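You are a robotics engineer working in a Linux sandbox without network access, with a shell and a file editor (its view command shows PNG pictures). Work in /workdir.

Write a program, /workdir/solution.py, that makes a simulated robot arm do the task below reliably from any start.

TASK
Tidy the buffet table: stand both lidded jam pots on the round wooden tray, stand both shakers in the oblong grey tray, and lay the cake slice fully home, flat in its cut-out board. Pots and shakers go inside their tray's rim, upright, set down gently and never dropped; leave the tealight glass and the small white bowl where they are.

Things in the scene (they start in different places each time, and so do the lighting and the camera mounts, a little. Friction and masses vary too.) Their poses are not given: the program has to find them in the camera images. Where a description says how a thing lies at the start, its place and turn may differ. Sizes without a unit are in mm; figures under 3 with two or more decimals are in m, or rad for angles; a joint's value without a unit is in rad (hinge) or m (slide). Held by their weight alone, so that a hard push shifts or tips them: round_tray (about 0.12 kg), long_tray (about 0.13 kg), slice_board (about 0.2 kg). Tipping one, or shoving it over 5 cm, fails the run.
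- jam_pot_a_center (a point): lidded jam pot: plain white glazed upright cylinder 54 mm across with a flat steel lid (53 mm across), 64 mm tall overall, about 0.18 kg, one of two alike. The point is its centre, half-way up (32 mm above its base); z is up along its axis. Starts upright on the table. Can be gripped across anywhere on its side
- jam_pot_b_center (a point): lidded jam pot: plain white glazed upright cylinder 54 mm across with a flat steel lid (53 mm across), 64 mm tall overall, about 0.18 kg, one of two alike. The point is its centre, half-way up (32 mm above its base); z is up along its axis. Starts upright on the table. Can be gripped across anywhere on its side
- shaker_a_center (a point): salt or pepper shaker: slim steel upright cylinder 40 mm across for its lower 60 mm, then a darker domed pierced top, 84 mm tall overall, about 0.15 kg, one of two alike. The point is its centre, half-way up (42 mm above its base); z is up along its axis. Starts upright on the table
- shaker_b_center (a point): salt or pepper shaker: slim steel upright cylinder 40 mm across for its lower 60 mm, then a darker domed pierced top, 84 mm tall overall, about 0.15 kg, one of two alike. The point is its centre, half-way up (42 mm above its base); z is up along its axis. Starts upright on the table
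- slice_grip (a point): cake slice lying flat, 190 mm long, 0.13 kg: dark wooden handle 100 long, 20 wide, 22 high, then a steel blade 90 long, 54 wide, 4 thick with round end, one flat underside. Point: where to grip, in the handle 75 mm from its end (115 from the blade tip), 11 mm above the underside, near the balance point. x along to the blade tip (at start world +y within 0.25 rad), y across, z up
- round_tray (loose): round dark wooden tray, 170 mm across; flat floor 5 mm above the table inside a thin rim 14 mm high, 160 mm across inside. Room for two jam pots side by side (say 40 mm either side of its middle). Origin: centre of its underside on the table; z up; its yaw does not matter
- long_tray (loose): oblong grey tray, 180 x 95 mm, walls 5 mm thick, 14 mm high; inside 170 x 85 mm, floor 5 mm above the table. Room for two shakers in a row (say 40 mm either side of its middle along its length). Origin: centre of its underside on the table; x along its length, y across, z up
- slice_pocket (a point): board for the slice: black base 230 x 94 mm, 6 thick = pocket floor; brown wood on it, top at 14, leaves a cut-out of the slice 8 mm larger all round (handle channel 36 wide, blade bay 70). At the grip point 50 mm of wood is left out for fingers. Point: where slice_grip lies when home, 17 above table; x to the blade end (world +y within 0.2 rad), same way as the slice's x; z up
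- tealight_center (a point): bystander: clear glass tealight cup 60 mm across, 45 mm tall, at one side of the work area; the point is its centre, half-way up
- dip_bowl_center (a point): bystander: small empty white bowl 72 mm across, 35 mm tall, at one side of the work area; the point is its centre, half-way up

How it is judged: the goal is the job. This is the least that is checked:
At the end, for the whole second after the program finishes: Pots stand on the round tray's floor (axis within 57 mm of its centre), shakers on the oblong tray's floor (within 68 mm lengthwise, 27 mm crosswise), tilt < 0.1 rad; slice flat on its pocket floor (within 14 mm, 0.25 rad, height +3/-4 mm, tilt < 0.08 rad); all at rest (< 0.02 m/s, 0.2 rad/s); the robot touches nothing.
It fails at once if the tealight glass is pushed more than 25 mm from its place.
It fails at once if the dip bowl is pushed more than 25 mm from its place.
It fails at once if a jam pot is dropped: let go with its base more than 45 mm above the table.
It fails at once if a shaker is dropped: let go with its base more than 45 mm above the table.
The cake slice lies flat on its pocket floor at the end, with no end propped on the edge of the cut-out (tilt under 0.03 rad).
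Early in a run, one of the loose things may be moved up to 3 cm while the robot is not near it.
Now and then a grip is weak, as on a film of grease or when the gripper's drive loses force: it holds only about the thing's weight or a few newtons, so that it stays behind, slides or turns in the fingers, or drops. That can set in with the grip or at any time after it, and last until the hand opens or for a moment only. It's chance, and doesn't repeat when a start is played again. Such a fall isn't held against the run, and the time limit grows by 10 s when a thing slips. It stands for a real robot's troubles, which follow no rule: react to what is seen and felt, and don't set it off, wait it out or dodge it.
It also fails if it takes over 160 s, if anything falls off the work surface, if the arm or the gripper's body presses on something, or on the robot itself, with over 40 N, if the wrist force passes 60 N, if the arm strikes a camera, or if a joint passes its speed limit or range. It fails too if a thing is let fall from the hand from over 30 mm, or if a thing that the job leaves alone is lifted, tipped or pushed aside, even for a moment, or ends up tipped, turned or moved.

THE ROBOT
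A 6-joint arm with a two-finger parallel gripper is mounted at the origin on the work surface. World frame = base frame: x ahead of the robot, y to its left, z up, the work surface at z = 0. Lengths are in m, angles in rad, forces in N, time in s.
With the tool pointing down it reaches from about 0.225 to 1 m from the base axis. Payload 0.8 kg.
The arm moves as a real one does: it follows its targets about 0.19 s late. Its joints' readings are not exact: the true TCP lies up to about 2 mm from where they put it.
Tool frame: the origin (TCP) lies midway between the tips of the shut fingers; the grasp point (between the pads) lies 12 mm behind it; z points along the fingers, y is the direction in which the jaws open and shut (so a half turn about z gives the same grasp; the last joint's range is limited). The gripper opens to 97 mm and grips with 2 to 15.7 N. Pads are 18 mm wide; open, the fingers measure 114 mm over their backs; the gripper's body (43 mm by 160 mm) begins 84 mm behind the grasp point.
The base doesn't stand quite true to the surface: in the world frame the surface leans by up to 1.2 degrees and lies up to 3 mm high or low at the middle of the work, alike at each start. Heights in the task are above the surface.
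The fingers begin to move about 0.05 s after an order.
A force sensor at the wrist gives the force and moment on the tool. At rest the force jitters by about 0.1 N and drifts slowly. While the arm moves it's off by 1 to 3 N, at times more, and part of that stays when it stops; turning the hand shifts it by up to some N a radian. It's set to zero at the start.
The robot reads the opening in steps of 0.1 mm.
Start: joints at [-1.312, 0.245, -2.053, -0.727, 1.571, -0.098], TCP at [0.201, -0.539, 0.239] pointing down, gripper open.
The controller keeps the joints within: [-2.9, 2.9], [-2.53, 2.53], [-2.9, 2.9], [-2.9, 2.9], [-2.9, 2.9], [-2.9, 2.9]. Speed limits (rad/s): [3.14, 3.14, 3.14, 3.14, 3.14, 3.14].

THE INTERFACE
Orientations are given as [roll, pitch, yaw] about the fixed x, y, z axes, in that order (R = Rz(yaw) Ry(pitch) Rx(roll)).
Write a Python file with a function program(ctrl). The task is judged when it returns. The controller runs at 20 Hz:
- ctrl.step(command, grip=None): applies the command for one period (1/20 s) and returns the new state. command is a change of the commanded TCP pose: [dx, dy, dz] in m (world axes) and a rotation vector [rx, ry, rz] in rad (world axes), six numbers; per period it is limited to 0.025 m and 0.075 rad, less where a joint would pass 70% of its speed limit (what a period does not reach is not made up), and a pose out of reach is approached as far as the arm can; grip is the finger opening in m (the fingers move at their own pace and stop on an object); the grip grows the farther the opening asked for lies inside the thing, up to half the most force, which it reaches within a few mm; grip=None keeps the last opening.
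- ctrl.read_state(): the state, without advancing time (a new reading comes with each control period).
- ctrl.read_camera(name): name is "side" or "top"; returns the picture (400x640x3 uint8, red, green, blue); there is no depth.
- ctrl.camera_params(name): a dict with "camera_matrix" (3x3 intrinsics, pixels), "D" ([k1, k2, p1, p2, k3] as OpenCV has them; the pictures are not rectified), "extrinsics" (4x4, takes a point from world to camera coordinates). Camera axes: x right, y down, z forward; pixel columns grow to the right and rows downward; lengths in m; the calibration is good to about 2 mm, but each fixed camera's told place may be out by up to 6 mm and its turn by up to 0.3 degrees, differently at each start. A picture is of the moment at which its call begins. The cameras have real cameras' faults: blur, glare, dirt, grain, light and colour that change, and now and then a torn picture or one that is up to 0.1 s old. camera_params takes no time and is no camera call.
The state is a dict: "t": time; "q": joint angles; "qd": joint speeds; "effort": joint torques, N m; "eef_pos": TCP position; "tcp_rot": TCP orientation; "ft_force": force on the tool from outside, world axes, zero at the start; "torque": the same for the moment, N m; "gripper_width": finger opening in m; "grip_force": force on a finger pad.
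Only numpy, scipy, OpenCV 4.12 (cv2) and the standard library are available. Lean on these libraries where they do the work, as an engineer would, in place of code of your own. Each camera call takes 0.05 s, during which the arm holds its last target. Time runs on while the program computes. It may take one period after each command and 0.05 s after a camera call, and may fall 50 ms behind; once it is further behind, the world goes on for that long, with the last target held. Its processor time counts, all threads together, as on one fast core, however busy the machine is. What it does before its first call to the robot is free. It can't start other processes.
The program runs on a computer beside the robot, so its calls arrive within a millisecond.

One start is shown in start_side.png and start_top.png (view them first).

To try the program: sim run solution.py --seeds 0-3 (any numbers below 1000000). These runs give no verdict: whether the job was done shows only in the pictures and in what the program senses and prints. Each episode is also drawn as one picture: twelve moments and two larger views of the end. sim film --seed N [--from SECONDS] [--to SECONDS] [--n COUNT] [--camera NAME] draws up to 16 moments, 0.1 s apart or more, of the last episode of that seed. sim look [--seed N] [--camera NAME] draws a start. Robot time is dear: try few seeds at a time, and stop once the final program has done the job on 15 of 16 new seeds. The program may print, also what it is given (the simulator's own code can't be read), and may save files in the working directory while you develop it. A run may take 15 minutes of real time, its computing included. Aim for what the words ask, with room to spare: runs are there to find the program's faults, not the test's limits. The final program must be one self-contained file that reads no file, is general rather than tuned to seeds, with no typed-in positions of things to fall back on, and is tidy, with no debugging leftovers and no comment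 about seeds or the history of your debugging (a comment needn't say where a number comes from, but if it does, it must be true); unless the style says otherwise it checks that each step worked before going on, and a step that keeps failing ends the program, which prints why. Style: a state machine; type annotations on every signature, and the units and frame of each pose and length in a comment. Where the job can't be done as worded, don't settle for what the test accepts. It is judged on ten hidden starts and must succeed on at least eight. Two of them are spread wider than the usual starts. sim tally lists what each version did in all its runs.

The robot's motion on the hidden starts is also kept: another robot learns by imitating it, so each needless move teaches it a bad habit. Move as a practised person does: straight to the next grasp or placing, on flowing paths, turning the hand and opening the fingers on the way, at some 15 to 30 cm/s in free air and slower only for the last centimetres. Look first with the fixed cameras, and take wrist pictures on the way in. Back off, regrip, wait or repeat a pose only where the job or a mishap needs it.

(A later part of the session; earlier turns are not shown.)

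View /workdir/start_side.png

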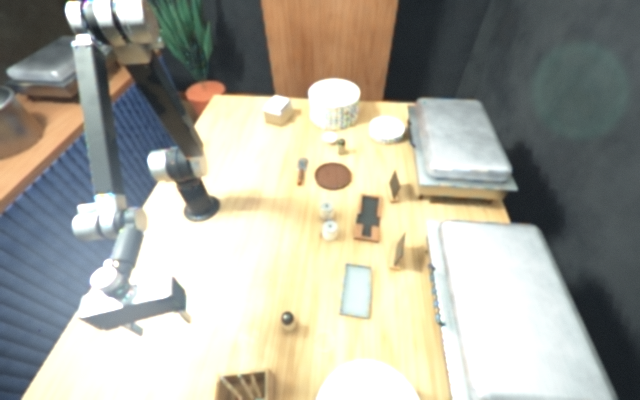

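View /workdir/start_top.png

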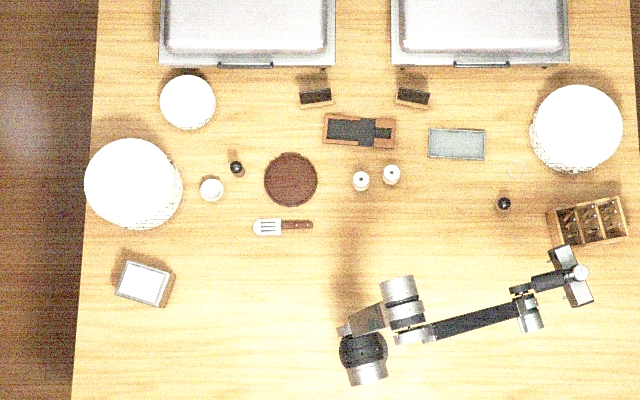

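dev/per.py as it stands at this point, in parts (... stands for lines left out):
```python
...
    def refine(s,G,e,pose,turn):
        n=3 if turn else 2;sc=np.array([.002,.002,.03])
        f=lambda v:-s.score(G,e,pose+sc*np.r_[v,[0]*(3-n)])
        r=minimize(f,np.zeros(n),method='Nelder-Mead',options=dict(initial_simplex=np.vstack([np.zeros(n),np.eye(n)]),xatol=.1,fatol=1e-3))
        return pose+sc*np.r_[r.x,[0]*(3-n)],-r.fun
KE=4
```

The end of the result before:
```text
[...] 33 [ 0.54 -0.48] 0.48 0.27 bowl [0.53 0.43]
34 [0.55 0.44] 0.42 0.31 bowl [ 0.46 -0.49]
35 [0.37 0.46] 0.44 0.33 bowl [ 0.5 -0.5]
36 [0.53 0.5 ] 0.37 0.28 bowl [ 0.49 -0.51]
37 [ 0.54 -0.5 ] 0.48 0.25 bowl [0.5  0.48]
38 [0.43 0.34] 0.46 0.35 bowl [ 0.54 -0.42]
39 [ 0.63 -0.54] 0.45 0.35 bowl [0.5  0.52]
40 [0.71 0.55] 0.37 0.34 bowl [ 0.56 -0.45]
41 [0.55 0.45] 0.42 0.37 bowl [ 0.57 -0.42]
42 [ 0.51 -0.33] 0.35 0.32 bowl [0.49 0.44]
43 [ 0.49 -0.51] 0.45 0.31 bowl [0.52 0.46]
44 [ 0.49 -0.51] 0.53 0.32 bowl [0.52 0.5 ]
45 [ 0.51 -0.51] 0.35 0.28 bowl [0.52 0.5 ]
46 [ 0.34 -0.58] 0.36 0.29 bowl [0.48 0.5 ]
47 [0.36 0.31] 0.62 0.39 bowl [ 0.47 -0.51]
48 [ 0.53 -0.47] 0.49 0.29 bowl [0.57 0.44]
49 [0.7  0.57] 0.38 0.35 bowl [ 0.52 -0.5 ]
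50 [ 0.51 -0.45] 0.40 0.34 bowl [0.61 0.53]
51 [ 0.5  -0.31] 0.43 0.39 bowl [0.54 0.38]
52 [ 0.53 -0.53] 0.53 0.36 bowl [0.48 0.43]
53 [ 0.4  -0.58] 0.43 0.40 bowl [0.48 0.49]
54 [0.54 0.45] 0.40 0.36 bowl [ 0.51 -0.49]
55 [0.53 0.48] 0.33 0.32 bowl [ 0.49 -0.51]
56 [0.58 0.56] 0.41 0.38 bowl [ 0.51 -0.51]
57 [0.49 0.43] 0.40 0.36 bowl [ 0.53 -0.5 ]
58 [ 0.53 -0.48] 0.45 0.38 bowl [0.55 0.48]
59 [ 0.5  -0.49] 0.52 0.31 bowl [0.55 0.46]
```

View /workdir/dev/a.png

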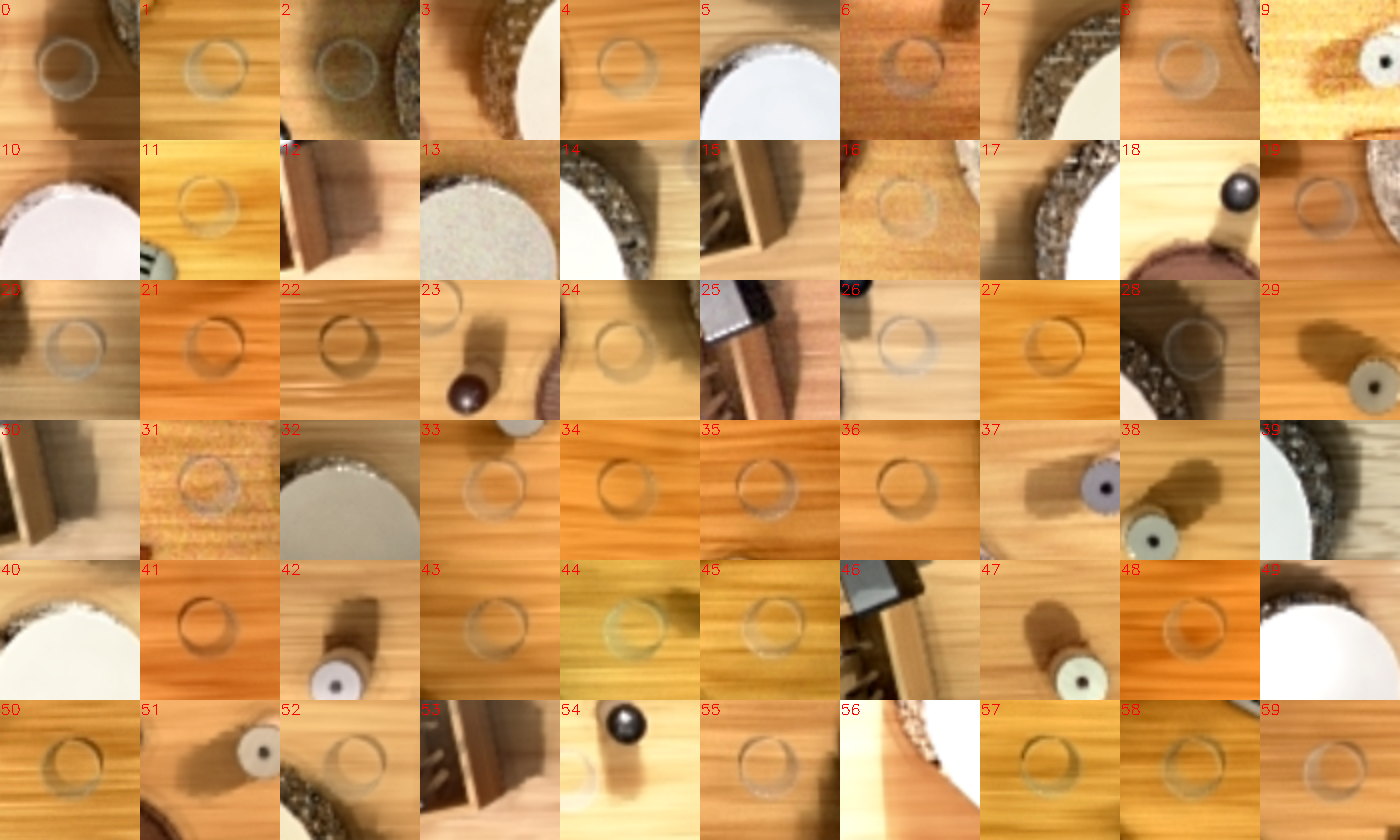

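```bash
cd /workdir; cat > solution.py <<'E'
"""Tidy the buffet: jam pots on the round tray, shakers in the oblong tray, slice in its board.

Things are found in the top camera by matching their outlines and are watched for the rest of the
run. The camera's mounting error is worked out from where it sees the robot's own foot and hand.

Lengths are in m, angles in rad, forces in N and times in s. Unless a comment says otherwise:
  world frame   the robot's base frame, z up
  seen frame    the world frame as the top camera's told (slightly wrong) pose gives it
  pose          [x, y, yaw] of a thing on the table
  hand pose     [x, y, z, yaw] of the TCP in the world frame, fingers down; at yaw 0 the jaws
                open along y
  disc          [x, y, radius], part of a footprint in plan view
"""
from __future__ import annotations

import itertools
from dataclasses import dataclass, field
from enum import Enum, auto
from typing import Any, Callable

import cv2
import numpy as np
from scipy.optimize import minimize
from scipy.spatial.distance import cdist
from scipy.spatial.transform import Rotation

Array = np.ndarray

PERIOD = 0.05            # s, control period
CRUISE = 0.28            # m/s in free air
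ACCELERATION = 0.9       # m/s^2, along and across a path
TURN_RATE = 0.9          # rad/s of the hand
MAX_STEP = 0.022         # m per period, inside the controller's limit
MAX_TURN = 0.068         # rad per period, inside the controller's limit
WRIST_RANGE = 2.75       # rad, the part of the last joint's range that is used
ARM_OFFSET = 0.056       # m, from the plane of the first joint sideways to the TCP
FINGER_ROOM = 0.013      # m, left between each open pad and the thing
SIDE_MARGIN = 0.015      # m, things nearer than this in plan view are passed over
TOP_MARGIN = 0.022       # m, kept above the things passed over
LOW_FLIGHT = 0.06        # m above the table, clears the glass even where it cannot be seen
LOOK_AHEAD = 0.17        # m in plan view short of a goal, where the last picture is taken
TOUCH_FORCE = 3.0        # N, upward, that shows a thing to be standing
BUMP_FORCE = 12.0        # N, that shows a collision
FIRM_GRIP = 5.0          # N on a pad
MAX_TRIES = 5            # per thing
WORK_LOW = np.array([0.25, -0.60])    # m, world xy: corners of the area searched at first
WORK_HIGH = np.array([0.77, 0.60])
ROOMY_X, ROOMY_Y = 0.75, 0.50         # m, world: the gripper's body is best kept within these


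def table_z(xy: Array) -> float:
    """World height (m) of the surface at world xy (m); the plane was measured by touch."""
    return float(-0.0020 + 0.0018 * xy[0] - 0.0066 * xy[1])


def rot2(angle: float) -> Array:
    """Plane rotation by an angle (rad)."""
    return np.array([[np.cos(angle), -np.sin(angle)], [np.sin(angle), np.cos(angle)]])


def wrap(angle: float) -> float:
    """The same angle (rad) within half a turn of zero."""
    return float((angle + np.pi) % (2 * np.pi) - np.pi)


def placed(rows: Array, pose: Array) -> Array:
    """Rows that begin with xy (m) in a thing's own frame, with xy moved to the frame of its pose."""
    return np.column_stack([rows[:, :2] @ rot2(pose[2]).T + pose[:2], rows[:, 2:]])


def gaps(a: Array, b: Array) -> Array:
    """Plan-view gap (m) from each disc of a to each disc of b, both in one frame."""
    return cdist(a[:, :2], b[:, :2]) - a[:, 2:3] - b[:, 2]


# ---------------------------------------------------------------------------------------- models
# An outline has one row per edge point: x, y, z (m, in the thing's own frame, z above its base),
# the outward normal nx, ny, and how surely the picture gets lighter and warmer along the normal.

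def arc(radius: float, z: float, light: float, warm: float, start: float = 0.0,
        stop: float = 2 * np.pi, centre_x: float = 0.0) -> Array:
    """Outline of a circular arc; lengths in m and angles in rad, own frame."""
    count = max(24, int(radius * (stop - start) / 0.004))
    angle = start + (np.arange(count) + 0.5) * (stop - start) / count
    normal = np.column_stack([np.cos(angle), np.sin(angle)])
    return np.column_stack([radius * normal + [centre_x, 0], np.full(count, z), normal,
                            np.tile([light, warm], (count, 1))])


def edge(corners_mm: list[tuple[float, float]], z: float, light: float, warm: float) -> Array:
    """Outline through corners (mm, own frame) listed anticlockwise, at height z (m)."""
    rows = []
    corners = np.array(corners_mm) / 1000
    for a, b in zip(corners, corners[1:]):
        length = np.linalg.norm(b - a)
        count = max(1, int(length / 0.005))
        dx, dy = (b - a) / length
        points = a + np.outer((np.arange(count) + 0.5) / count, b - a)
        rows.append(np.column_stack([points, np.tile([z, dy, -dx, light, warm], (count, 1))]))
    return np.vstack(rows)


def mirrored(*parts: Array) -> Array:
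    """A whole outline from the parts on the +y side of a symmetric thing."""
    half = np.vstack(parts)
    return np.vstack([half, half * [1, -1, 1, 1, -1, 1, 1]])


@dataclass(frozen=True, eq=False)
class Kind:
    """What is known beforehand about one sort of thing."""
    name: str
    outline: Array
    min_score: float          # the least match score (0 to 1) that counts as seeing it
    height: float             # m, above its base
    discs: Array              # footprint, m, own frame
    turn: float = 0.0         # rad either side of world +y searched for its x axis; 0 if round
    width: float = 0.0        # m, between the pads when gripped
    tip_height: float = 0.0   # m, of the fingertips above its base when gripped


POT = Kind("jam pot", np.vstack([arc(0.027, 0.062, 0, 1), arc(0.006, 0.064, 1.5, 0)]),
           0.70, 0.064, np.array([[0, 0, 0.027]]), width=0.054, tip_height=0.025)
SHAKER = Kind("shaker", arc(0.0195, 0.065, 1, 0),
              0.80, 0.084, np.array([[0, 0, 0.020]]), width=0.040, tip_height=0.033)
SLICE = Kind("cake slice", mirrored(arc(0.027, 0.004, 0, 1, stop=np.pi / 2, centre_x=0.088),
                                    edge([(88, 27), (25, 27), (25, 10)], 0.004, 0, 1),
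                                    edge([(25, 0), (25, 10)], 0.018, 1, 0) * [1, 1, 1, 1, 1, 1, 1],
                                    edge([(25, 10), (-75, 10), (-75, 0)], 0.018, 1, 0)),
             0.55, 0.022, np.array([[-0.06, 0, 0.018], [-0.03, 0, 0.018], [0, 0, 0.018],
                                    [0.045, 0, 0.034], [0.088, 0, 0.028]]),
             turn=1.1, width=0.020, tip_height=0.006)
ROUND_TRAY = Kind("round tray", arc(0.085, 0.012, 1, 0), 0.55, 0.014, np.array([[0, 0, 0.085]]))
LONG_TRAY = Kind("oblong tray",
                 mirrored(edge([(90, 0), (90, 47.5), (-90, 47.5), (-90, 0)], 0.012, 0.6, 1)),
                 0.40, 0.014, np.array([[x, 0, 0.048] for x in (-0.045, 0, 0.045)]), turn=0.7)
BOARD = Kind("slice board",
             mirrored(edge([(123, 0), (123, 35), (25, 35)], 0.012, 0.6, 1),
                      edge([(25, 47), (-25, 47)], 0.006, 1, 0.6),
                      edge([(-25, 47), (-25, 18), (-83, 18), (-83, 0)], 0.012, 0.6, 1),
                      edge([(135, 0), (135, 47), (25, 47)], 0.012, 0.4, 0),
                      edge([(-25, 47), (-95, 47), (-95, 0)], 0.012, 0.4, 0)),
             0.38, 0.014, np.array([[x, 0, 0.047] for x in (-0.05, 0, 0.045, 0.09)]), turn=0.7)
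BOWL = Kind("bowl", arc(0.036, 0.033, -0.3, 1), 0.65, 0.035, np.array([[0, 0, 0.036]]))
GLASS = Kind("glass", np.vstack([arc(0.0315, 0.04, 0, 1), arc(0.0245, 0.04, 0, -1)]),
             0.0, 0.045, np.array([[0, 0, 0.032]]))

FOOT = np.vstack([arc(0.072, 0.005, 1, 0.5, 0.8, 2.4), arc(0.072, 0.005, 1, 0.5, -1.75, -0.85)])
BODY_BOTTOM, BODY_TOP = 0.096, 0.160      # m above the TCP: the gripper's body in the pictures

HOLDER = {POT: ROUND_TRAY, SHAKER: LONG_TRAY, SLICE: BOARD}
FLOOR = {ROUND_TRAY: 0.005, LONG_TRAY: 0.005, BOARD: 0.006}        # m above the table
SLOTS = {POT: (-0.037, 0.037), SHAKER: (-0.04, 0.04), SLICE: (0.0,)}   # m along the holder's x
HOME_TOLERANCE = {POT: 0.012, SHAKER: 0.015, SLICE: 0.006}         # m from the slot


# ---------------------------------------------------------------------------------------- vision

class TopCamera:
    """Matches outlines in a plan view made from the top camera, and learns the camera's error."""

    CELL = 0.002                          # m, size of a plan-view cell
    ORIGIN = np.array([-0.20, -0.90])     # m, seen-frame xy of cell (0, 0)
    SHAPE = (620, 900)                    # cells along x and y

    def __init__(self, params: dict[str, Any]) -> None:
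        extrinsics = np.array(params["extrinsics"])
        rotation, shift = extrinsics[:3, :3], extrinsics[:3, 3]
        self.eye = -rotation.T @ shift    # m, seen frame
        cell_to_table = np.array([[0, self.CELL, self.ORIGIN[0]], [self.CELL, 0, self.ORIGIN[1]],
                                  [0, 0, 1]])
        cell_to_ray = np.column_stack([rotation[:, :2], shift]) @ cell_to_table
        self.maps = cv2.initUndistortRectifyMap(
            np.array(params["camera_matrix"]), np.array(params["D"]), np.linalg.inv(cell_to_ray),
            np.eye(3), self.SHAPE[::-1], cv2.CV_32FC1)
        # Seen minus world position: shift in x and y (m), turn (rad) and scale about the base.
        self.error = np.zeros(4)
        self.covariance = np.diag(np.square([0.007, 0.007, 0.0025, 0.004]))
        self.fine = self.coarse = np.zeros((*self.SHAPE, 4), np.float32)

    def load(self, picture: Array) -> None:
        """Turn a picture into plan-view gradients of lightness and warmth, of length below 1."""
        smooth = cv2.GaussianBlur(picture.astype(np.float32), (0, 0), 0.6)
        red, green, blue = cv2.split(smooth)
        lift = 0.25 * float(np.median(green[::8, ::8])) + 5
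        planes = []
        for channel, floor in ((np.log(red + green + blue + 30), 0.012),
                               (np.log((red + lift) / (blue + lift)), 0.006)):
            plan = cv2.remap(channel, *self.maps, cv2.INTER_LINEAR, borderMode=cv2.BORDER_REPLICATE)
            along_x = cv2.Sobel(plan, -1, 0, 1, scale=1 / 8)
            along_y = cv2.Sobel(plan, -1, 1, 0, scale=1 / 8)
            size = cv2.magnitude(along_x, along_y)
            grain = max(floor, 4 * float(np.median(size[220:470:4, 200:700:4])))
            size = np.sqrt(size * size + grain * grain)
            planes += [along_x / size, along_y / size]
        self.fine = cv2.merge(planes)
        self.coarse = cv2.pyrDown(self.fine)

    def on_table(self, points: Array) -> Array:
        """Where the camera's rays through points (m, xyz) meet z = 0 (m, xy); seen frame."""
        stretch = self.eye[2] / (self.eye[2] - points[..., 2:])
        return self.eye[:2] + (points[..., :2] - self.eye[:2]) * stretch

    def _samples(self, outline: Array, pose: Array) -> tuple[Array, Array]:
        """Cells and gradient weights of an outline at a pose (seen frame)."""
        points = placed(outline[:, :3], pose) + [0, 0, table_z(pose)]
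        normal = outline[:, 3:5] @ rot2(pose[2]).T
        weights = np.hstack([normal * outline[:, 5:6], normal * outline[:, 6:7]])
        return (self.on_table(points) - self.ORIGIN) / self.CELL, weights / np.abs(outline[:, 5:]).sum()

    def score(self, outline: Array, pose: Array) -> float:
        """How well an outline at a pose (seen frame) fits the picture; 1 is perfect."""
        cells, weights = self._samples(outline, pose)
        found = cv2.remap(self.fine, cells[None, :, ::-1].astype(np.float32), None, cv2.INTER_LINEAR)
        return float((found[0] * weights).sum())

    def refine(self, outline: Array, pose: Array, turns: bool) -> tuple[Array, float]:
        """The best-fitting pose (seen frame) next to a rough one, and its score."""
        axes = np.diag([0.002, 0.002, 0.03])[:3 if turns else 2]
        simplex = np.vstack([np.zeros(len(axes)), np.eye(len(axes))])
        best = minimize(lambda v: -self.score(outline, pose + v @ axes), simplex[0],
                        method="Nelder-Mead",
                        options={"initial_simplex": simplex, "xatol": 0.15, "fatol": 0.003})
        return pose + best.x @ axes, -best.fun

    def search(self, outline: Array, low: Array, high: Array, yaws: Array,
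               count: int) -> list[tuple[Array, float]]:
        """The best poses and scores, best first, between two corners (m, xy); seen frame."""
        middle, z = (low + high) / 2, outline[:, 2].mean()
        first, centre, last = (self.on_table(np.array([[*low, z], [*middle, z], [*high, z]]))
                               - self.ORIGIN) / (2 * self.CELL)
        first, last = first.astype(int), last.astype(int) + 1
        maps = []
        for yaw in yaws:
            cells, weights = self._samples(outline, np.array([*middle, yaw]))
            cells = np.round(cells / 2 - centre).astype(int)
            kernel = np.zeros((*(np.ptp(cells, axis=0) + 1), 4), np.float32)
            np.add.at(kernel, tuple((cells - cells.min(0)).T), weights)
            a, b = first + cells.min(0), last + cells.max(0) + 1
            maps.append(cv2.matchTemplate(self.coarse[a[0]:b[0], a[1]:b[1]], kernel, cv2.TM_CCORR))
        best, best_yaw = np.max(maps, 0), yaws[np.argmax(maps, 0)]
        found = []
        for _ in range(count):
            i, j = np.unravel_index(best.argmax(), best.shape)
            xy = middle + (first + [i, j] - centre) * 2 * self.CELL * (1 - z / self.eye[2])
            found.append(self.refine(outline, np.array([*xy, best_yaw[i, j]]), len(yaws) > 1))
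            cv2.circle(best, (int(j), int(i)), 7, -1, -1)
        return sorted(found, key=lambda match: -match[1])

    @staticmethod
    def _error_terms(xy: Array) -> Array:
        """Matrix that takes the error's four numbers to an offset (m) at xy (m, either frame)."""
        return np.array([[1, 0, -xy[1], xy[0]], [0, 1, xy[0], xy[1]]])

    def to_world(self, pose: Array) -> Array:
        """A seen-frame pose in the world frame."""
        return pose - [*self._error_terms(pose) @ self.error, self.error[2]]

    def to_seen(self, pose: Array) -> Array:
        """A world-frame pose in the seen frame."""
        return pose + [*self._error_terms(pose) @ self.error, self.error[2]]

    def learn(self, outline: Array, pose: Array, spread: float) -> None:
        """Kalman update of the error from a part of the robot at a known pose (world frame);
        spread (m) is how well that part can be located."""
        guess = self.to_seen(pose)
        seen, score = self.search(outline, guess[:2] - 0.016, guess[:2] + 0.016, pose[2:], 1)[0]
        terms, surprise = self._error_terms(pose), seen[:2] - guess[:2]
        inverse = np.linalg.inv(terms @ self.covariance @ terms.T + spread ** 2 * np.eye(2))
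        if score > 0.45 and surprise @ inverse @ surprise < 12:
            gain = self.covariance @ terms.T @ inverse
            self.error = self.error + gain @ surprise
            self.covariance = self.covariance - gain @ terms @ self.covariance

    def learn_from_hand(self, hand: Array) -> None:
        """Update the error from the silhouette of the gripper's body at a hand pose."""
        ends = [(21.5, 30), (21.5, 80), (-21.5, 80), (-21.5, 30)]
        outline = mirrored(edge(ends, hand[2] - table_z(hand), 1, 0.5))
        faces_camera = outline[:, 3:5] @ rot2(hand[3]).T @ (self.eye[:2] - hand[:2]) > 0
        outline[:, 2] += np.where(faces_camera, BODY_BOTTOM, BODY_TOP)
        self.learn(outline, hand[[0, 1, 3]], 0.0025)

    def hides(self, hand: Array, discs: Array) -> bool:
        """Whether the arm at a hand pose may cover any of the discs (world frame)."""
        tip = self.on_table(hand[:3] + [0, 0, BODY_TOP])
        arm = np.column_stack([np.linspace([0, 0], tip, 16), np.linspace(0.15, 0.10, 16)])
        return bool(gaps(arm, discs).min() < 0)


@dataclass(eq=False)
class Thing:
    """One thing on the table."""
    kind: Kind
    seen: Array                # pose, seen frame
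    score: float               # match score in full view
    confirmed: bool = True     # seen there since the hand last had it
    tries: int = 0


class Scene:
    """What is on the table, kept up to date from the camera."""

    def __init__(self, camera: TopCamera) -> None:
        self.camera = camera
        self.things: list[Thing] = []

    def of(self, *kinds: Kind) -> list[Thing]:
        """The things of the given kinds."""
        return [thing for thing in self.things if thing.kind in kinds]

    def pose(self, thing: Thing) -> Array:
        """A thing's pose, world frame."""
        return self.camera.to_world(thing.seen)

    def discs(self, thing: Thing) -> Array:
        """A thing's footprint, world frame."""
        return placed(thing.kind.discs, self.pose(thing))

    def base_z(self, thing: Thing) -> float:
        """World height (m) of what a thing stands on: the table or a holder's floor."""
        point = np.array([[*self.pose(thing)[:2], 0]])
        floors = [FLOOR[holder.kind] for holder in self.of(*FLOOR)
                  if gaps(point, self.discs(holder)).min() < 0]
        return table_z(point[0]) + max(floors, default=0.0)

    def obstacles(self, but: Thing | None) -> Array:
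        """Discs of the things that stand out, each with the height of its top (m); world frame."""
        return np.array([[*disc, self.base_z(thing) + thing.kind.height]
                         for thing in self.things if thing is not but and thing.kind not in FLOOR
                         for disc in self.discs(thing)])

    def slot(self, kind: Kind, along: float) -> Array:
        """Pose (world frame) of the place `along` m from the origin of this kind's holder."""
        holder = self.pose(self.of(HOLDER[kind])[0])
        return holder + [*rot2(holder[2]) @ [along, 0], 0]

    def is_home(self, thing: Thing) -> bool:
        """Whether every part of a thing lies where it would in one of its slots."""
        for along in SLOTS[thing.kind]:
            miss = self.discs(thing) - placed(thing.kind.discs, self.slot(thing.kind, along))
            if np.linalg.norm(miss, axis=1).max() < HOME_TOLERANCE[thing.kind]:
                return True
        return False

    def _free_matches(self, kind: Kind, matches: list[tuple[Array, float]], others: list[Thing],
                      count: int) -> list[Thing]:
        """Up to `count` good matches (seen frame) that overlap neither the others nor each other."""
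        found: list[Thing] = []
        for pose, score in matches:
            discs = placed(kind.discs, pose)
            if score >= kind.min_score and all(
                    gaps(discs, placed(other.kind.discs, other.seen)).min() > -0.012
                    for other in others + found):
                found.append(Thing(kind, pose, score))
        return found[:count]

    def survey(self) -> str:
        """Find everything afresh; returns the name of a missing thing, or an empty string."""
        self.things = []
        for kind, count in ((ROUND_TRAY, 1), (BOARD, 1), (LONG_TRAY, 1), (SLICE, 1), (POT, 2),
                            (SHAKER, 2), (BOWL, 1)):
            yaws = np.pi / 2 + np.linspace(-kind.turn, kind.turn, 1 + round(kind.turn / 0.05))
            matches = self.camera.search(kind.outline, WORK_LOW, WORK_HIGH, yaws, count + 2)
            found = self._free_matches(kind, matches, self.things, count)
            if len(found) < count and kind is not BOWL:
                return kind.name
            self.things += found
        # The faint glass is told from solid things by having both edges of its rim.
        outer = GLASS.outline[:, 6] > 0
        matches = [(pose, min(self.camera.score(GLASS.outline[part], pose) for part in (outer, ~outer)))
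                   for pose, _ in self.camera.search(GLASS.outline, WORK_LOW, WORK_HIGH, np.zeros(1), 10)]
        self.things += self._free_matches(GLASS, sorted(matches, key=lambda m: -m[1]), self.things, 1)
        return ""

    def track(self, held: Thing | None) -> None:
        """Follow each loose thing that is in view, should it have shifted by a few cm."""
        for thing in self.of(*HOLDER, *FLOOR):
            if thing is held:
                continue
            kind, here = thing.kind, self.camera.score(thing.kind.outline, thing.seen)
            if thing.confirmed and here > 0.9 * thing.score:
                continue
            yaws = thing.seen[2] + (np.array([-0.1, 0, 0.1]) if kind.turn else np.zeros(1))
            pose, score = self.camera.search(kind.outline, thing.seen[:2] - 0.036,
                                             thing.seen[:2] + 0.036, yaws, 1)[0]
            others = [other for other in self.of(*HOLDER) if other is not thing and kind in HOLDER]
            plain = score > (0.88 if kind in (POT, SHAKER) else 0.7) * thing.score
            if plain and (not thing.confirmed or score > here + 0.15) \
                    and self._free_matches(kind, [(pose, score)], others, 1):
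                thing.seen, thing.confirmed = pose, True

    def find_again(self, thing: Thing) -> bool:
        """Look all over the table, at any turn, for a thing that is not where it was left."""
        kind = thing.kind
        yaws = np.arange(-np.pi, np.pi, 0.1) if kind.turn else np.zeros(1)
        matches = self.camera.search(kind.outline, WORK_LOW, WORK_HIGH, yaws, 4)
        others = [other for other in self.of(*HOLDER, BOWL) if other is not thing and other.confirmed]
        for match in self._free_matches(kind, matches, others, 1):
            thing.seen, thing.score, thing.confirmed = match.seen, match.score, True
        return thing.confirmed


# ---------------------------------------------------------------------------------------- motion

def finger_discs(opening: float) -> Array:
    """Footprint (m, hand frame) of the fingers at an opening (m)."""
    return np.array([[0, side * (opening / 2 + 0.003), 0.010] for side in (-1, 1)])


def wrist_allows(xy: Array, yaw: float) -> bool:
    """Whether the last joint can give the hand this yaw (rad) at xy (m); world frame."""
    first_joint = np.arctan2(xy[1], xy[0]) - np.arcsin(ARM_OFFSET / np.hypot(xy[0], xy[1]))
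    return bool(abs(first_joint - yaw) < WRIST_RANGE)


def best_yaw(xy: Array, opening: float, obstacles: Array, now: float) -> float:
    """Hand yaw (rad) at xy (m) that leaves the open fingers room and is a small turn from `now`;
    world frame."""
    def cost(yaw: float) -> float:
        gap = gaps(placed(finger_discs(opening), np.array([*xy[:2], yaw])), obstacles).min()
        reach = np.abs(xy[:2]) + 0.08 * np.abs([np.sin(yaw), np.cos(yaw)])
        overhang = np.maximum(reach - [ROOMY_X, ROOMY_Y], 0).sum()
        return 150 * max(0.02 - gap, 0) + 20 * overhang + abs(yaw - now)

    return min((yaw for yaw in now + np.arange(-30, 31) * 0.1 if wrist_allows(xy, yaw)), key=cost)


def arch(start: Array, goal: Array, rise: float, sink: float, moving: Array, hang: float,
         obstacles: Array) -> Array:
    """Hand poses along an arch between two hand poses, straight in plan view.

    It goes straight up for `rise` m and ends straight down for `sink` m. The moving discs (hand
    frame), which hang `hang` m below the TCP, pass over the obstacles (world frame).
    """
    share = (1 - np.cos(np.linspace(0, np.pi, 121))) / 2
    poses = start + np.outer(share, goal - start)
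    poses[:, 3] = start[3] + (goal[3] - start[3]) * share ** 2 * (3 - 2 * share)
    needed = np.array([obstacles[gaps(placed(moving, pose[[0, 1, 3]]), obstacles).min(0) < SIDE_MARGIN, 3]
                       .max(initial=-1.0) for pose in poses]) + TOP_MARGIN + hang
    ends = [max(start[2] + rise, needed[0]), max(goal[2] + sink, needed[-1])]
    span = max(float(np.linalg.norm(goal[:2] - start[:2])), 1e-4)
    crown = min(0.03, 0.2 * span)
    top = max(needed.max() + crown / 3, table_z(start) + LOW_FLIGHT + hang,
              ends[0] + crown * (rise > 0), ends[1] + crown * (sink > 0))
    poses[:, 2] = top
    widest = 0.5 if top > max(ends) + 1e-6 else 1.0
    for end, away in zip(ends, (share, 1 - share)):
        for width in widest * 0.7 ** np.arange(10):
            bend = end + (top - end) * np.sqrt(1 - np.maximum(1 - away / width, 0) ** 2)
            if np.all(bend >= needed - 1e-6):
                break
        poses[:, 2] = np.minimum(poses[:, 2], bend)
    return np.vstack([start, poses, goal])


def timed(path: Array, last_speed: float) -> Array:
    """A path of hand poses sampled once a period, slowing to `last_speed` (m/s) for its end."""
    def resample(at: Array, marks: Array, rows: Array) -> Array:
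        return np.column_stack([np.interp(at, marks, column) for column in rows.T])

    moves = np.diff(path, axis=0) * [1, 1, 1, CRUISE / TURN_RATE]
    marks = np.r_[0, np.cumsum(np.linalg.norm(moves, axis=1) + 1e-9)]
    along, spacing = np.linspace(0, marks[-1], 4 + int(marks[-1] / 0.003), retstep=True)
    poses = resample(along, marks, path)
    bend = np.linalg.norm(np.gradient(np.gradient(poses[:, :3], spacing, axis=0), spacing, axis=0), axis=1)
    limit = np.minimum(np.sqrt(ACCELERATION / (bend + 1e-6)), last_speed + 4 * (along[-1] - along))
    limit = np.minimum(limit, CRUISE)
    limit[0] = 0.0
    speed = np.sqrt(np.min(limit ** 2 + 2 * ACCELERATION * np.abs(along[:, None] - along), axis=1))
    times = np.r_[0, np.cumsum(2 * spacing / (speed[1:] + speed[:-1]))]
    return resample(np.arange(PERIOD, times[-1] + PERIOD, PERIOD), times, poses)


class Arm:
    """The controller, addressed in absolute hand poses."""

    def __init__(self, ctrl: Any) -> None:
        self.ctrl = ctrl
        self.state: dict[str, Any] = ctrl.read_state()
        self.target = np.array([*self.state["eef_pos"], self.state["tcp_rot"][2]])   # hand pose
        self.attitude = Rotation.from_euler("xyz", self.state["tcp_rot"])            # world frame
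        self.opening = float(self.state["gripper_width"])                            # m, asked for

    @property
    def hand(self) -> Array:
        """The measured hand pose."""
        yaw = self.target[3] + wrap(self.state["tcp_rot"][2] - self.target[3])
        return np.array([*self.state["eef_pos"], yaw])

    @property
    def force(self) -> Array:
        """Force (N) on the tool, world frame."""
        return np.array(self.state["ft_force"])

    @property
    def width(self) -> float:
        """The measured finger opening (m)."""
        return float(self.state["gripper_width"])

    def step(self, pose: Array) -> None:
        """One period towards a hand pose."""
        change = pose - self.target
        change = change / max(1.0, np.linalg.norm(change[:3]) / MAX_STEP, abs(change[3]) / MAX_TURN)
        self.target = self.target + change
        attitude = Rotation.from_euler("xyz", [np.pi, 0, self.target[3]])
        turn = (attitude * self.attitude.inv()).as_rotvec()
        self.attitude = attitude
        self.state = self.ctrl.step(np.r_[change[:3], turn], self.opening)

    def hold_until(self, done: Callable[[], bool], seconds: float) -> bool:
        """Hold the target until a condition is met; False if the time (s) runs out."""
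        for _ in range(round(seconds / PERIOD)):
            if done():
                return True
            self.step(self.target)
        return done()

    def has_arrived(self) -> bool:
        """Whether the hand has caught up with its target."""
        return bool(np.linalg.norm(self.hand[:3] - self.target[:3]) < 0.0015)

    def stop(self) -> None:
        """Pull the target back to where the hand is."""
        here = self.hand
        while np.abs(here - self.target).max() > 1e-6:
            self.step(here)


# --------------------------------------------------------------------------------- state machine

class State(Enum):
    SURVEY = auto()
    CHOOSE = auto()
    REACH = auto()
    GRIP = auto()
    CARRY = auto()
    RELEASE = auto()
    INSPECT = auto()
    DONE = auto()
    FAILED = auto()


class Tidier:
    """The job as a state machine: each state's method does its step and returns the next state."""

    def __init__(self, ctrl: Any) -> None:
        self.ctrl = ctrl
        self.camera = TopCamera(ctrl.camera_params("top"))
        self.scene = Scene(self.camera)
        self.arm = Arm(ctrl)
        self.thing: Thing            # the thing being moved
        self.along = 0.0             # m, its slot along its holder's x axis
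        self.turn = 0.0              # rad, the hand's yaw less the thing's
        self.rise = 0.0              # m, straight up, that frees the fingers from where they are
        self.held_width = 0.0        # m, the opening when it was gripped
        self.reason = ""

    def run(self) -> None:
        """Step through the states until the job is done or has failed."""
        steps = {State.SURVEY: self.survey, State.CHOOSE: self.choose, State.REACH: self.reach,
                 State.GRIP: self.grip, State.CARRY: self.carry, State.RELEASE: self.release,
                 State.INSPECT: self.inspect}
        state = State.SURVEY
        while state in steps:
            state = steps[state]()
        print("Done: everything was seen in its place." if state is State.DONE
              else f"Stopped: {self.reason}.")

    def fail(self, reason: str) -> State:
        """Give up, for the reason given."""
        self.reason = reason
        return State.FAILED

    def mishap(self, what: str) -> State:
        """Let go after a step went wrong, so that the thing can be looked for."""
        print(f"{self.arm.state['t']:.1f} s, {self.thing.kind.name}: {what}")
        self.arm.stop()
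        self.arm.opening = max(self.arm.width, self.thing.kind.width + 2 * FINGER_ROOM)
        self.arm.hold_until(lambda: self.arm.width > self.thing.kind.width + FINGER_ROOM, 0.6)
        top = table_z(self.arm.hand) + self.thing.kind.height + TOP_MARGIN
        self.rise = max(top - self.arm.target[2], 0.01)
        self.thing.confirmed = False
        return State.INSPECT

    def look(self, held: Thing | None, frames: int = 1) -> None:
        """Bring the scene up to date; the median of several frames sheds grain and tears."""
        pictures = [self.ctrl.read_camera("top") for _ in range(frames)]
        self.camera.load(np.median(pictures, axis=0) if frames > 1 else pictures[0])
        self.scene.track(held)

    def fly(self, goal: Callable[[], Array], sink: float, held: Thing | None, last_speed: float,
            alarm: Callable[[], bool], opening: float) -> bool:
        """Arch over to a goal hand pose, which may shift with the picture taken on the way, and
        end with `sink` m straight down. The fingers go to `opening` (m) once they are clear.
        Returns False as soon as the alarm goes."""
        arm, planned = self.arm, goal()
        moving, hang = finger_discs(max(opening, arm.width)), 0.0
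        if held:
            load = placed(held.kind.discs, np.array([0, 0, -self.turn]))
            moving, hang = np.vstack([moving, load]), held.kind.tip_height
        clear_z = arm.target[2] + self.rise - 0.002
        poses = timed(arch(arm.target, planned, self.rise, sink, moving, hang,
                           self.scene.obstacles(held)), last_speed)
        far = np.flatnonzero(np.linalg.norm(poses[:, :2] - planned[:2], axis=1) > LOOK_AHEAD)
        look_at = far[-1] if len(far) and sink else -1
        shift, wanted = np.zeros(4), np.zeros(4)
        for i, pose in enumerate(poses):
            shift += 0.25 * (wanted - shift)
            if arm.hand[2] > clear_z:
                arm.opening = opening
            if i == look_at - 1:       # the picture takes a period: split the jump around it
                arm.step((pose + poses[i + 1]) / 2 + shift)
            elif i == look_at:
                self.look(held)
                wanted = goal() - planned
            else:
                arm.step(pose + shift)
            if alarm():
                return False
        arm.opening = opening
        return True

    def bumped(self) -> bool:
        """Whether the hand has run into something."""
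        return bool(np.linalg.norm(self.arm.force) > BUMP_FORCE)

    def lost_hold(self) -> bool:
        """Whether the fingers have closed past the thing they held."""
        return self.arm.width < self.held_width - 0.005

    def free_slots(self, thing: Thing) -> list[float]:
        """The slots (m along the holder's x) for a thing that nothing else stands in."""
        others = self.scene.obstacles(thing)
        return [along for along in SLOTS[thing.kind] if gaps(
            placed(thing.kind.discs, self.scene.slot(thing.kind, along)), others).min() > 0.003]

    def survey(self) -> State:
        """Locate the robot and everything on the table from the start pose."""
        for frames in (3, 5, 7):
            self.look(None, frames)
            missing = self.scene.survey()
            if not missing:
                self.camera.learn(FOOT, np.zeros(3), 0.0015)
                self.camera.learn_from_hand(self.arm.hand)
                return State.CHOOSE
        return self.fail(f"no {missing} found in the top camera")

    def choose(self) -> State:
        """Pick the next thing and its slot. The slice comes last, when the camera is known best."""
        scene = self.scene
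        loose = [thing for thing in scene.of(*HOLDER) if not scene.is_home(thing)]
        if not loose:
            return State.DONE if all(t.confirmed for t in scene.things) else State.INSPECT

        def travel(order: tuple[Thing, ...]) -> float:
            stops = [self.arm.target[:2]]
            for thing in order:
                stops += [scene.pose(thing)[:2], scene.slot(thing.kind, 0.0)[:2]]
            return float(np.linalg.norm(np.diff(stops, axis=0), axis=1).sum()
                         + 10 * (order[-1].kind is not SLICE))

        ready = [thing for thing in loose if self.free_slots(thing)]
        if not ready:
            return self.fail(f"the place for the {loose[0].kind.name} is blocked")
        thing = min((order for order in itertools.permutations(loose) if order[0] in ready), key=travel)[0]
        thing.tries += 1
        if thing.tries > MAX_TRIES:
            return self.fail(f"the {thing.kind.name} is still not home after {MAX_TRIES} tries")
        # The first of a pair leaves the nearer slot to the second, which need not pass over it.
        twin = next((other for other in loose if other.kind is thing.kind and other is not thing), thing)
        self.along = max(self.free_slots(thing), key=lambda along: np.linalg.norm(
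            scene.slot(thing.kind, along)[:2] - scene.pose(twin)[:2]))
        self.thing = thing
        return State.REACH

    def reach(self) -> State:
        """Bring the open fingers down around the thing."""
        arm, scene, thing, kind = self.arm, self.scene, self.thing, self.thing.kind
        opening, pose = kind.width + 2 * FINGER_ROOM, scene.pose(thing)
        if kind is SLICE:
            home = scene.slot(kind, self.along)
            swing = wrap(home[2] - pose[2])
            yaws = [yaw for yaw in wrap(pose[2]) + np.pi * np.arange(-2, 3) if wrist_allows(pose, yaw)]
            yaw = min(yaws, key=lambda y: abs(y - arm.target[3]) + 10 * (not wrist_allows(home, y + swing)))
        else:
            yaw = best_yaw(pose, opening, scene.obstacles(thing), arm.target[3])
        self.turn = yaw - pose[2]

        def goal() -> Array:
            x, y, heading = scene.pose(thing)
            return np.array([x, y, scene.base_z(thing) + kind.tip_height, heading + self.turn])

        if not self.fly(goal, kind.height - kind.tip_height + 0.012, None, 0.04, self.bumped, opening):
            return self.mishap("the hand bumped into something on the way")
        arm.hold_until(lambda: arm.has_arrived() or self.bumped(), 0.5)
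        return self.mishap("the fingers landed on something") if self.bumped() else State.GRIP

    def grip(self) -> State:
        """Close the fingers and check that they hold the thing firmly."""
        arm, kind = self.arm, self.thing.kind
        arm.opening = kind.width - 0.018
        arm.step(arm.target)
        arm.step(arm.target)
        self.look(self.thing)
        self.camera.learn_from_hand(arm.hand)
        firm = arm.hold_until(lambda: arm.state["grip_force"] > FIRM_GRIP, 0.8)
        arm.step(arm.target)
        if abs(arm.width - kind.width) > 0.006:
            return self.mishap(f"the fingers closed to {1000 * arm.width:.0f} mm")
        if not firm:
            return self.mishap("the grip is weak")
        self.held_width = arm.width
        self.rise = max(kind.height - kind.tip_height, 0.03)
        return State.CARRY

    def carry(self) -> State:
        """Take the thing to its slot and lower it until it stands."""
        arm, scene, thing, kind = self.arm, self.scene, self.thing, self.thing.kind
        home = scene.slot(kind, self.along)
        if kind is SLICE:
            yaw = arm.target[3] + wrap(home[2] + self.turn - arm.target[3])
        else:
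            yaw = best_yaw(home, kind.width + 2 * FINGER_ROOM, scene.obstacles(thing), arm.target[3])

        def goal() -> Array:
            x, y, heading = slot = scene.slot(kind, self.along)
            z = table_z(slot) + FLOOR[HOLDER[kind]] + kind.tip_height
            return np.array([x, y, z, yaw + heading - home[2]])

        aloft: list[float] = []      # N, upward force on the tool over the last periods

        def touched() -> bool:
            aloft.append(arm.force[2])
            over_slot = np.linalg.norm(arm.hand[:2] - goal()[:2]) < 0.005
            return bool(over_slot and aloft[-1] - np.median(aloft[-15:]) > TOUCH_FORCE)

        def alarm() -> bool:
            return self.lost_hold() or self.bumped() or touched()

        if self.fly(goal, 0.03, thing, 0.015, alarm, arm.opening):
            for _ in range(12):
                arm.step(arm.target - [0, 0, 0.0005, 0])
                if alarm():
                    break
        hand = arm.hand
        thing.seen = self.camera.to_seen(np.array([*hand[:2], hand[3] - self.turn if kind.turn else 0.0]))
        if self.lost_hold():
            return self.mishap("it slipped out of the fingers")
        return State.RELEASE

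    def release(self) -> State:
        """Open the fingers; whether the thing is home is seen once the arm has moved on."""
        arm, kind = self.arm, self.thing.kind
        arm.opening = kind.width + 2 * FINGER_ROOM
        arm.stop()
        arm.step(arm.target)
        self.look(self.thing)
        self.camera.learn_from_hand(arm.hand)
        if not arm.hold_until(lambda: arm.width > kind.width + 0.008, 1.0):
            return self.fail("the fingers do not open")
        self.thing.confirmed = False
        self.rise = kind.height - kind.tip_height + 0.012
        return State.CHOOSE

    def inspect(self) -> State:
        """Draw the arm aside, just far enough, and find the things not yet confirmed."""
        arm, scene = self.arm, self.scene
        unsure = [thing for thing in scene.things if not thing.confirmed]
        for margin in (0.0, 0.1, 0.2):
            discs = np.vstack([scene.discs(thing) for thing in unsure]) + [0, 0, margin]
            spots = [np.array([reach * np.cos(bearing), reach * np.sin(bearing), 0.15, arm.target[3]])
                     for reach in np.arange(0.32, 0.63, 0.05) for bearing in np.arange(-1.2, 1.21, 0.08)]
            spot = min((s for s in spots if abs(s[1]) < 0.45 and wrist_allows(s, s[3])),
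                       key=lambda s: np.linalg.norm(s - arm.target) + 10 * self.camera.hides(s, discs))
            if not self.fly(lambda: spot, 0.0, None, 0.05, self.bumped, arm.opening):
                arm.stop()
                return self.fail("the hand bumped into something while drawing aside")
            self.rise = 0.0
            self.look(None, 3)
            unsure = [thing for thing in unsure if not (thing.confirmed or scene.find_again(thing))]
            if not unsure:
                return State.CHOOSE
        return self.fail(f"the {unsure[0].kind.name} cannot be found again")


def program(ctrl: Any) -> None:
    """Entry point."""
    cv2.setNumThreads(1)
    Tidier(ctrl).run()
E
sed -i 's/edge(\[(25, 0), (25, 10)\], 0.018, 1, 0) \* \[1, 1, 1, 1, 1, 1, 1\]/edge([(25, 0), (25, 10)], 0.018, 1, 0)/; s/from dataclasses import dataclass, field/from dataclasses import dataclass/' solution.py
cat > dev/t3.py <<'E'
import sys;sys.path.insert(0,'.')
from solution import *
import pickle,glob,time
cv2.setNumThreads(1)
P=pickle.load(open(sorted(glob.glob('data/cap*.pkl'))[3],'rb'))['top_p'];C=TopCamera(P);S=Scene(C);ims=[];sc={}
for s in range(int(sys.argv[1]),int(sys.argv[2])):
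    im=cv2.imread(f'looks/top_{s}.png')[...,::-1];t=time.time();C.load(im);t1=time.time()-t;m=S.survey();t2=time.time()-t
    t=time.time();S.track(None);t3=time.time()-t
    if m or s%10==0: print(s,m,' '.join('%s %.2f'%(t.kind.name[:7],t.score) for t in S.things),'%.3f %.2f %.3f'%(t1,t2,t3))
    o=cv2.remap(im,*C.maps,1);o=np.ascontiguousarray(o)
    for t in S.things:
        sc.setdefault(t.kind.name,[]).append((round(t.score,2),s))
        c,_=C._samples(t.kind.outline,t.seen)
        for p in c.round().astype(int): cv2.circle(o,(p[1],p[0]),1,(255,0,255) if t.kind is GLASS else (0,255,0),-1)
    o=cv2.resize(o[230:500,130:770][::-1,::-1],None,fx=.6,fy=.6,interpolation=cv2.INTER_AREA);cv2.putText(o,str(s),(0,14),0,.5,(255,0,0));ims.append(o)
for k,v in sc.items(): print(k,len(v),sorted(v)[:6])
cv2.imwrite('dev/a.png',np.vstack([np.hstack(ims[i*5:i*5+5]) for i in range(len(ims)//5)])[...,::-1])
E
python3 dev/t3.py 0 60
```

View /workdir/dev/a.png

```text
0  round t 0.90 slice b 0.69 oblong  0.85 cake sl 0.92 jam pot 0.96 jam pot 0.93 shaker 0.98 shaker 0.84 bowl 0.95 glass 0.42 0.031 0.67 0.000
10  round t 0.95 slice b 0.71 oblong  0.82 cake sl 0.94 jam pot 0.94 jam pot 0.93 shaker 0.98 shaker 0.98 bowl 0.94 glass 0.27 0.013 0.64 0.000
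20  round t 0.93 slice b 0.73 oblong  0.85 cake sl 0.89 jam pot 0.96 jam pot 0.96 shaker 0.97 shaker 0.97 bowl 0.96 glass 0.30 0.012 0.65 0.000
30  round t 0.66 slice b 0.75 oblong  0.85 cake sl 0.95 jam pot 0.98 jam pot 0.97 shaker 0.99 shaker 0.99 bowl 0.97 glass 0.29 0.016 0.64 0.000
40  round t 0.96 slice b 0.78 oblong  0.87 cake sl 0.94 jam pot 0.96 jam pot 0.95 shaker 0.98 shaker 0.98 bowl 0.96 glass 0.27 0.013 0.61 0.000
50  round t 0.95 slice b 0.69 oblong  0.80 cake sl 0.94 jam pot 0.96 jam pot 0.96 shaker 0.98 shaker 0.97 bowl 0.95 glass 0.26 0.011 0.61 0.000
round tray 60 [(np.float64(0.66), 30), (np.float64(0.76), 23), (np.float64(0.77), 39), (np.float64(0.8), 27), (np.float64(0.82), 48), (np.float64(0.85), 4)]
slice board 60 [(np.float64(0.43), 3), (np.float64(0.51), 23), (np.float64(0.58), 34), (np.float64(0.6), 47), (np.float64(0.61), 18), (np.float64(0.62), 6)]
oblong tray 60 [(np.float64(0.47), 56), (np.float64(0.65), 31), (np.float64(0.66), 18), (np.float64(0.67), 9), (np.float64(0.69), 6), (np.float64(0.69), 54)]
cake slice 60 [(np.float64(0.72), 56), (np.float64(0.79), 4), (np.float64(0.82), 37), (np.float64(0.82), 42), (np.float64(0.83), 3), (np.float64(0.83), 6)]
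jam pot 120 [(np.float64(0.79), 56), (np.float64(0.8), 9), (np.float64(0.8), 18), (np.float64(0.81), 9), (np.float64(0.83), 18), (np.float64(0.84), 54)]
shaker 120 [(np.float64(0.84), 0), (np.float64(0.91), 39), (np.float64(0.92), 39), (np.float64(0.96), 1), (np.float64(0.96), 13), (np.float64(0.96), 41)]
bowl 60 [(np.float64(0.84), 44), (np.float64(0.85), 9), (np.float64(0.87), 3), (np.float64(0.87), 31), (np.float64(0.89), 25), (np.float64(0.9), 38)]
glass 60 [(0.08, 37), (0.13, 5), (0.13, 56), (0.15, 6), (0.15, 46), (0.18, 9)]
```

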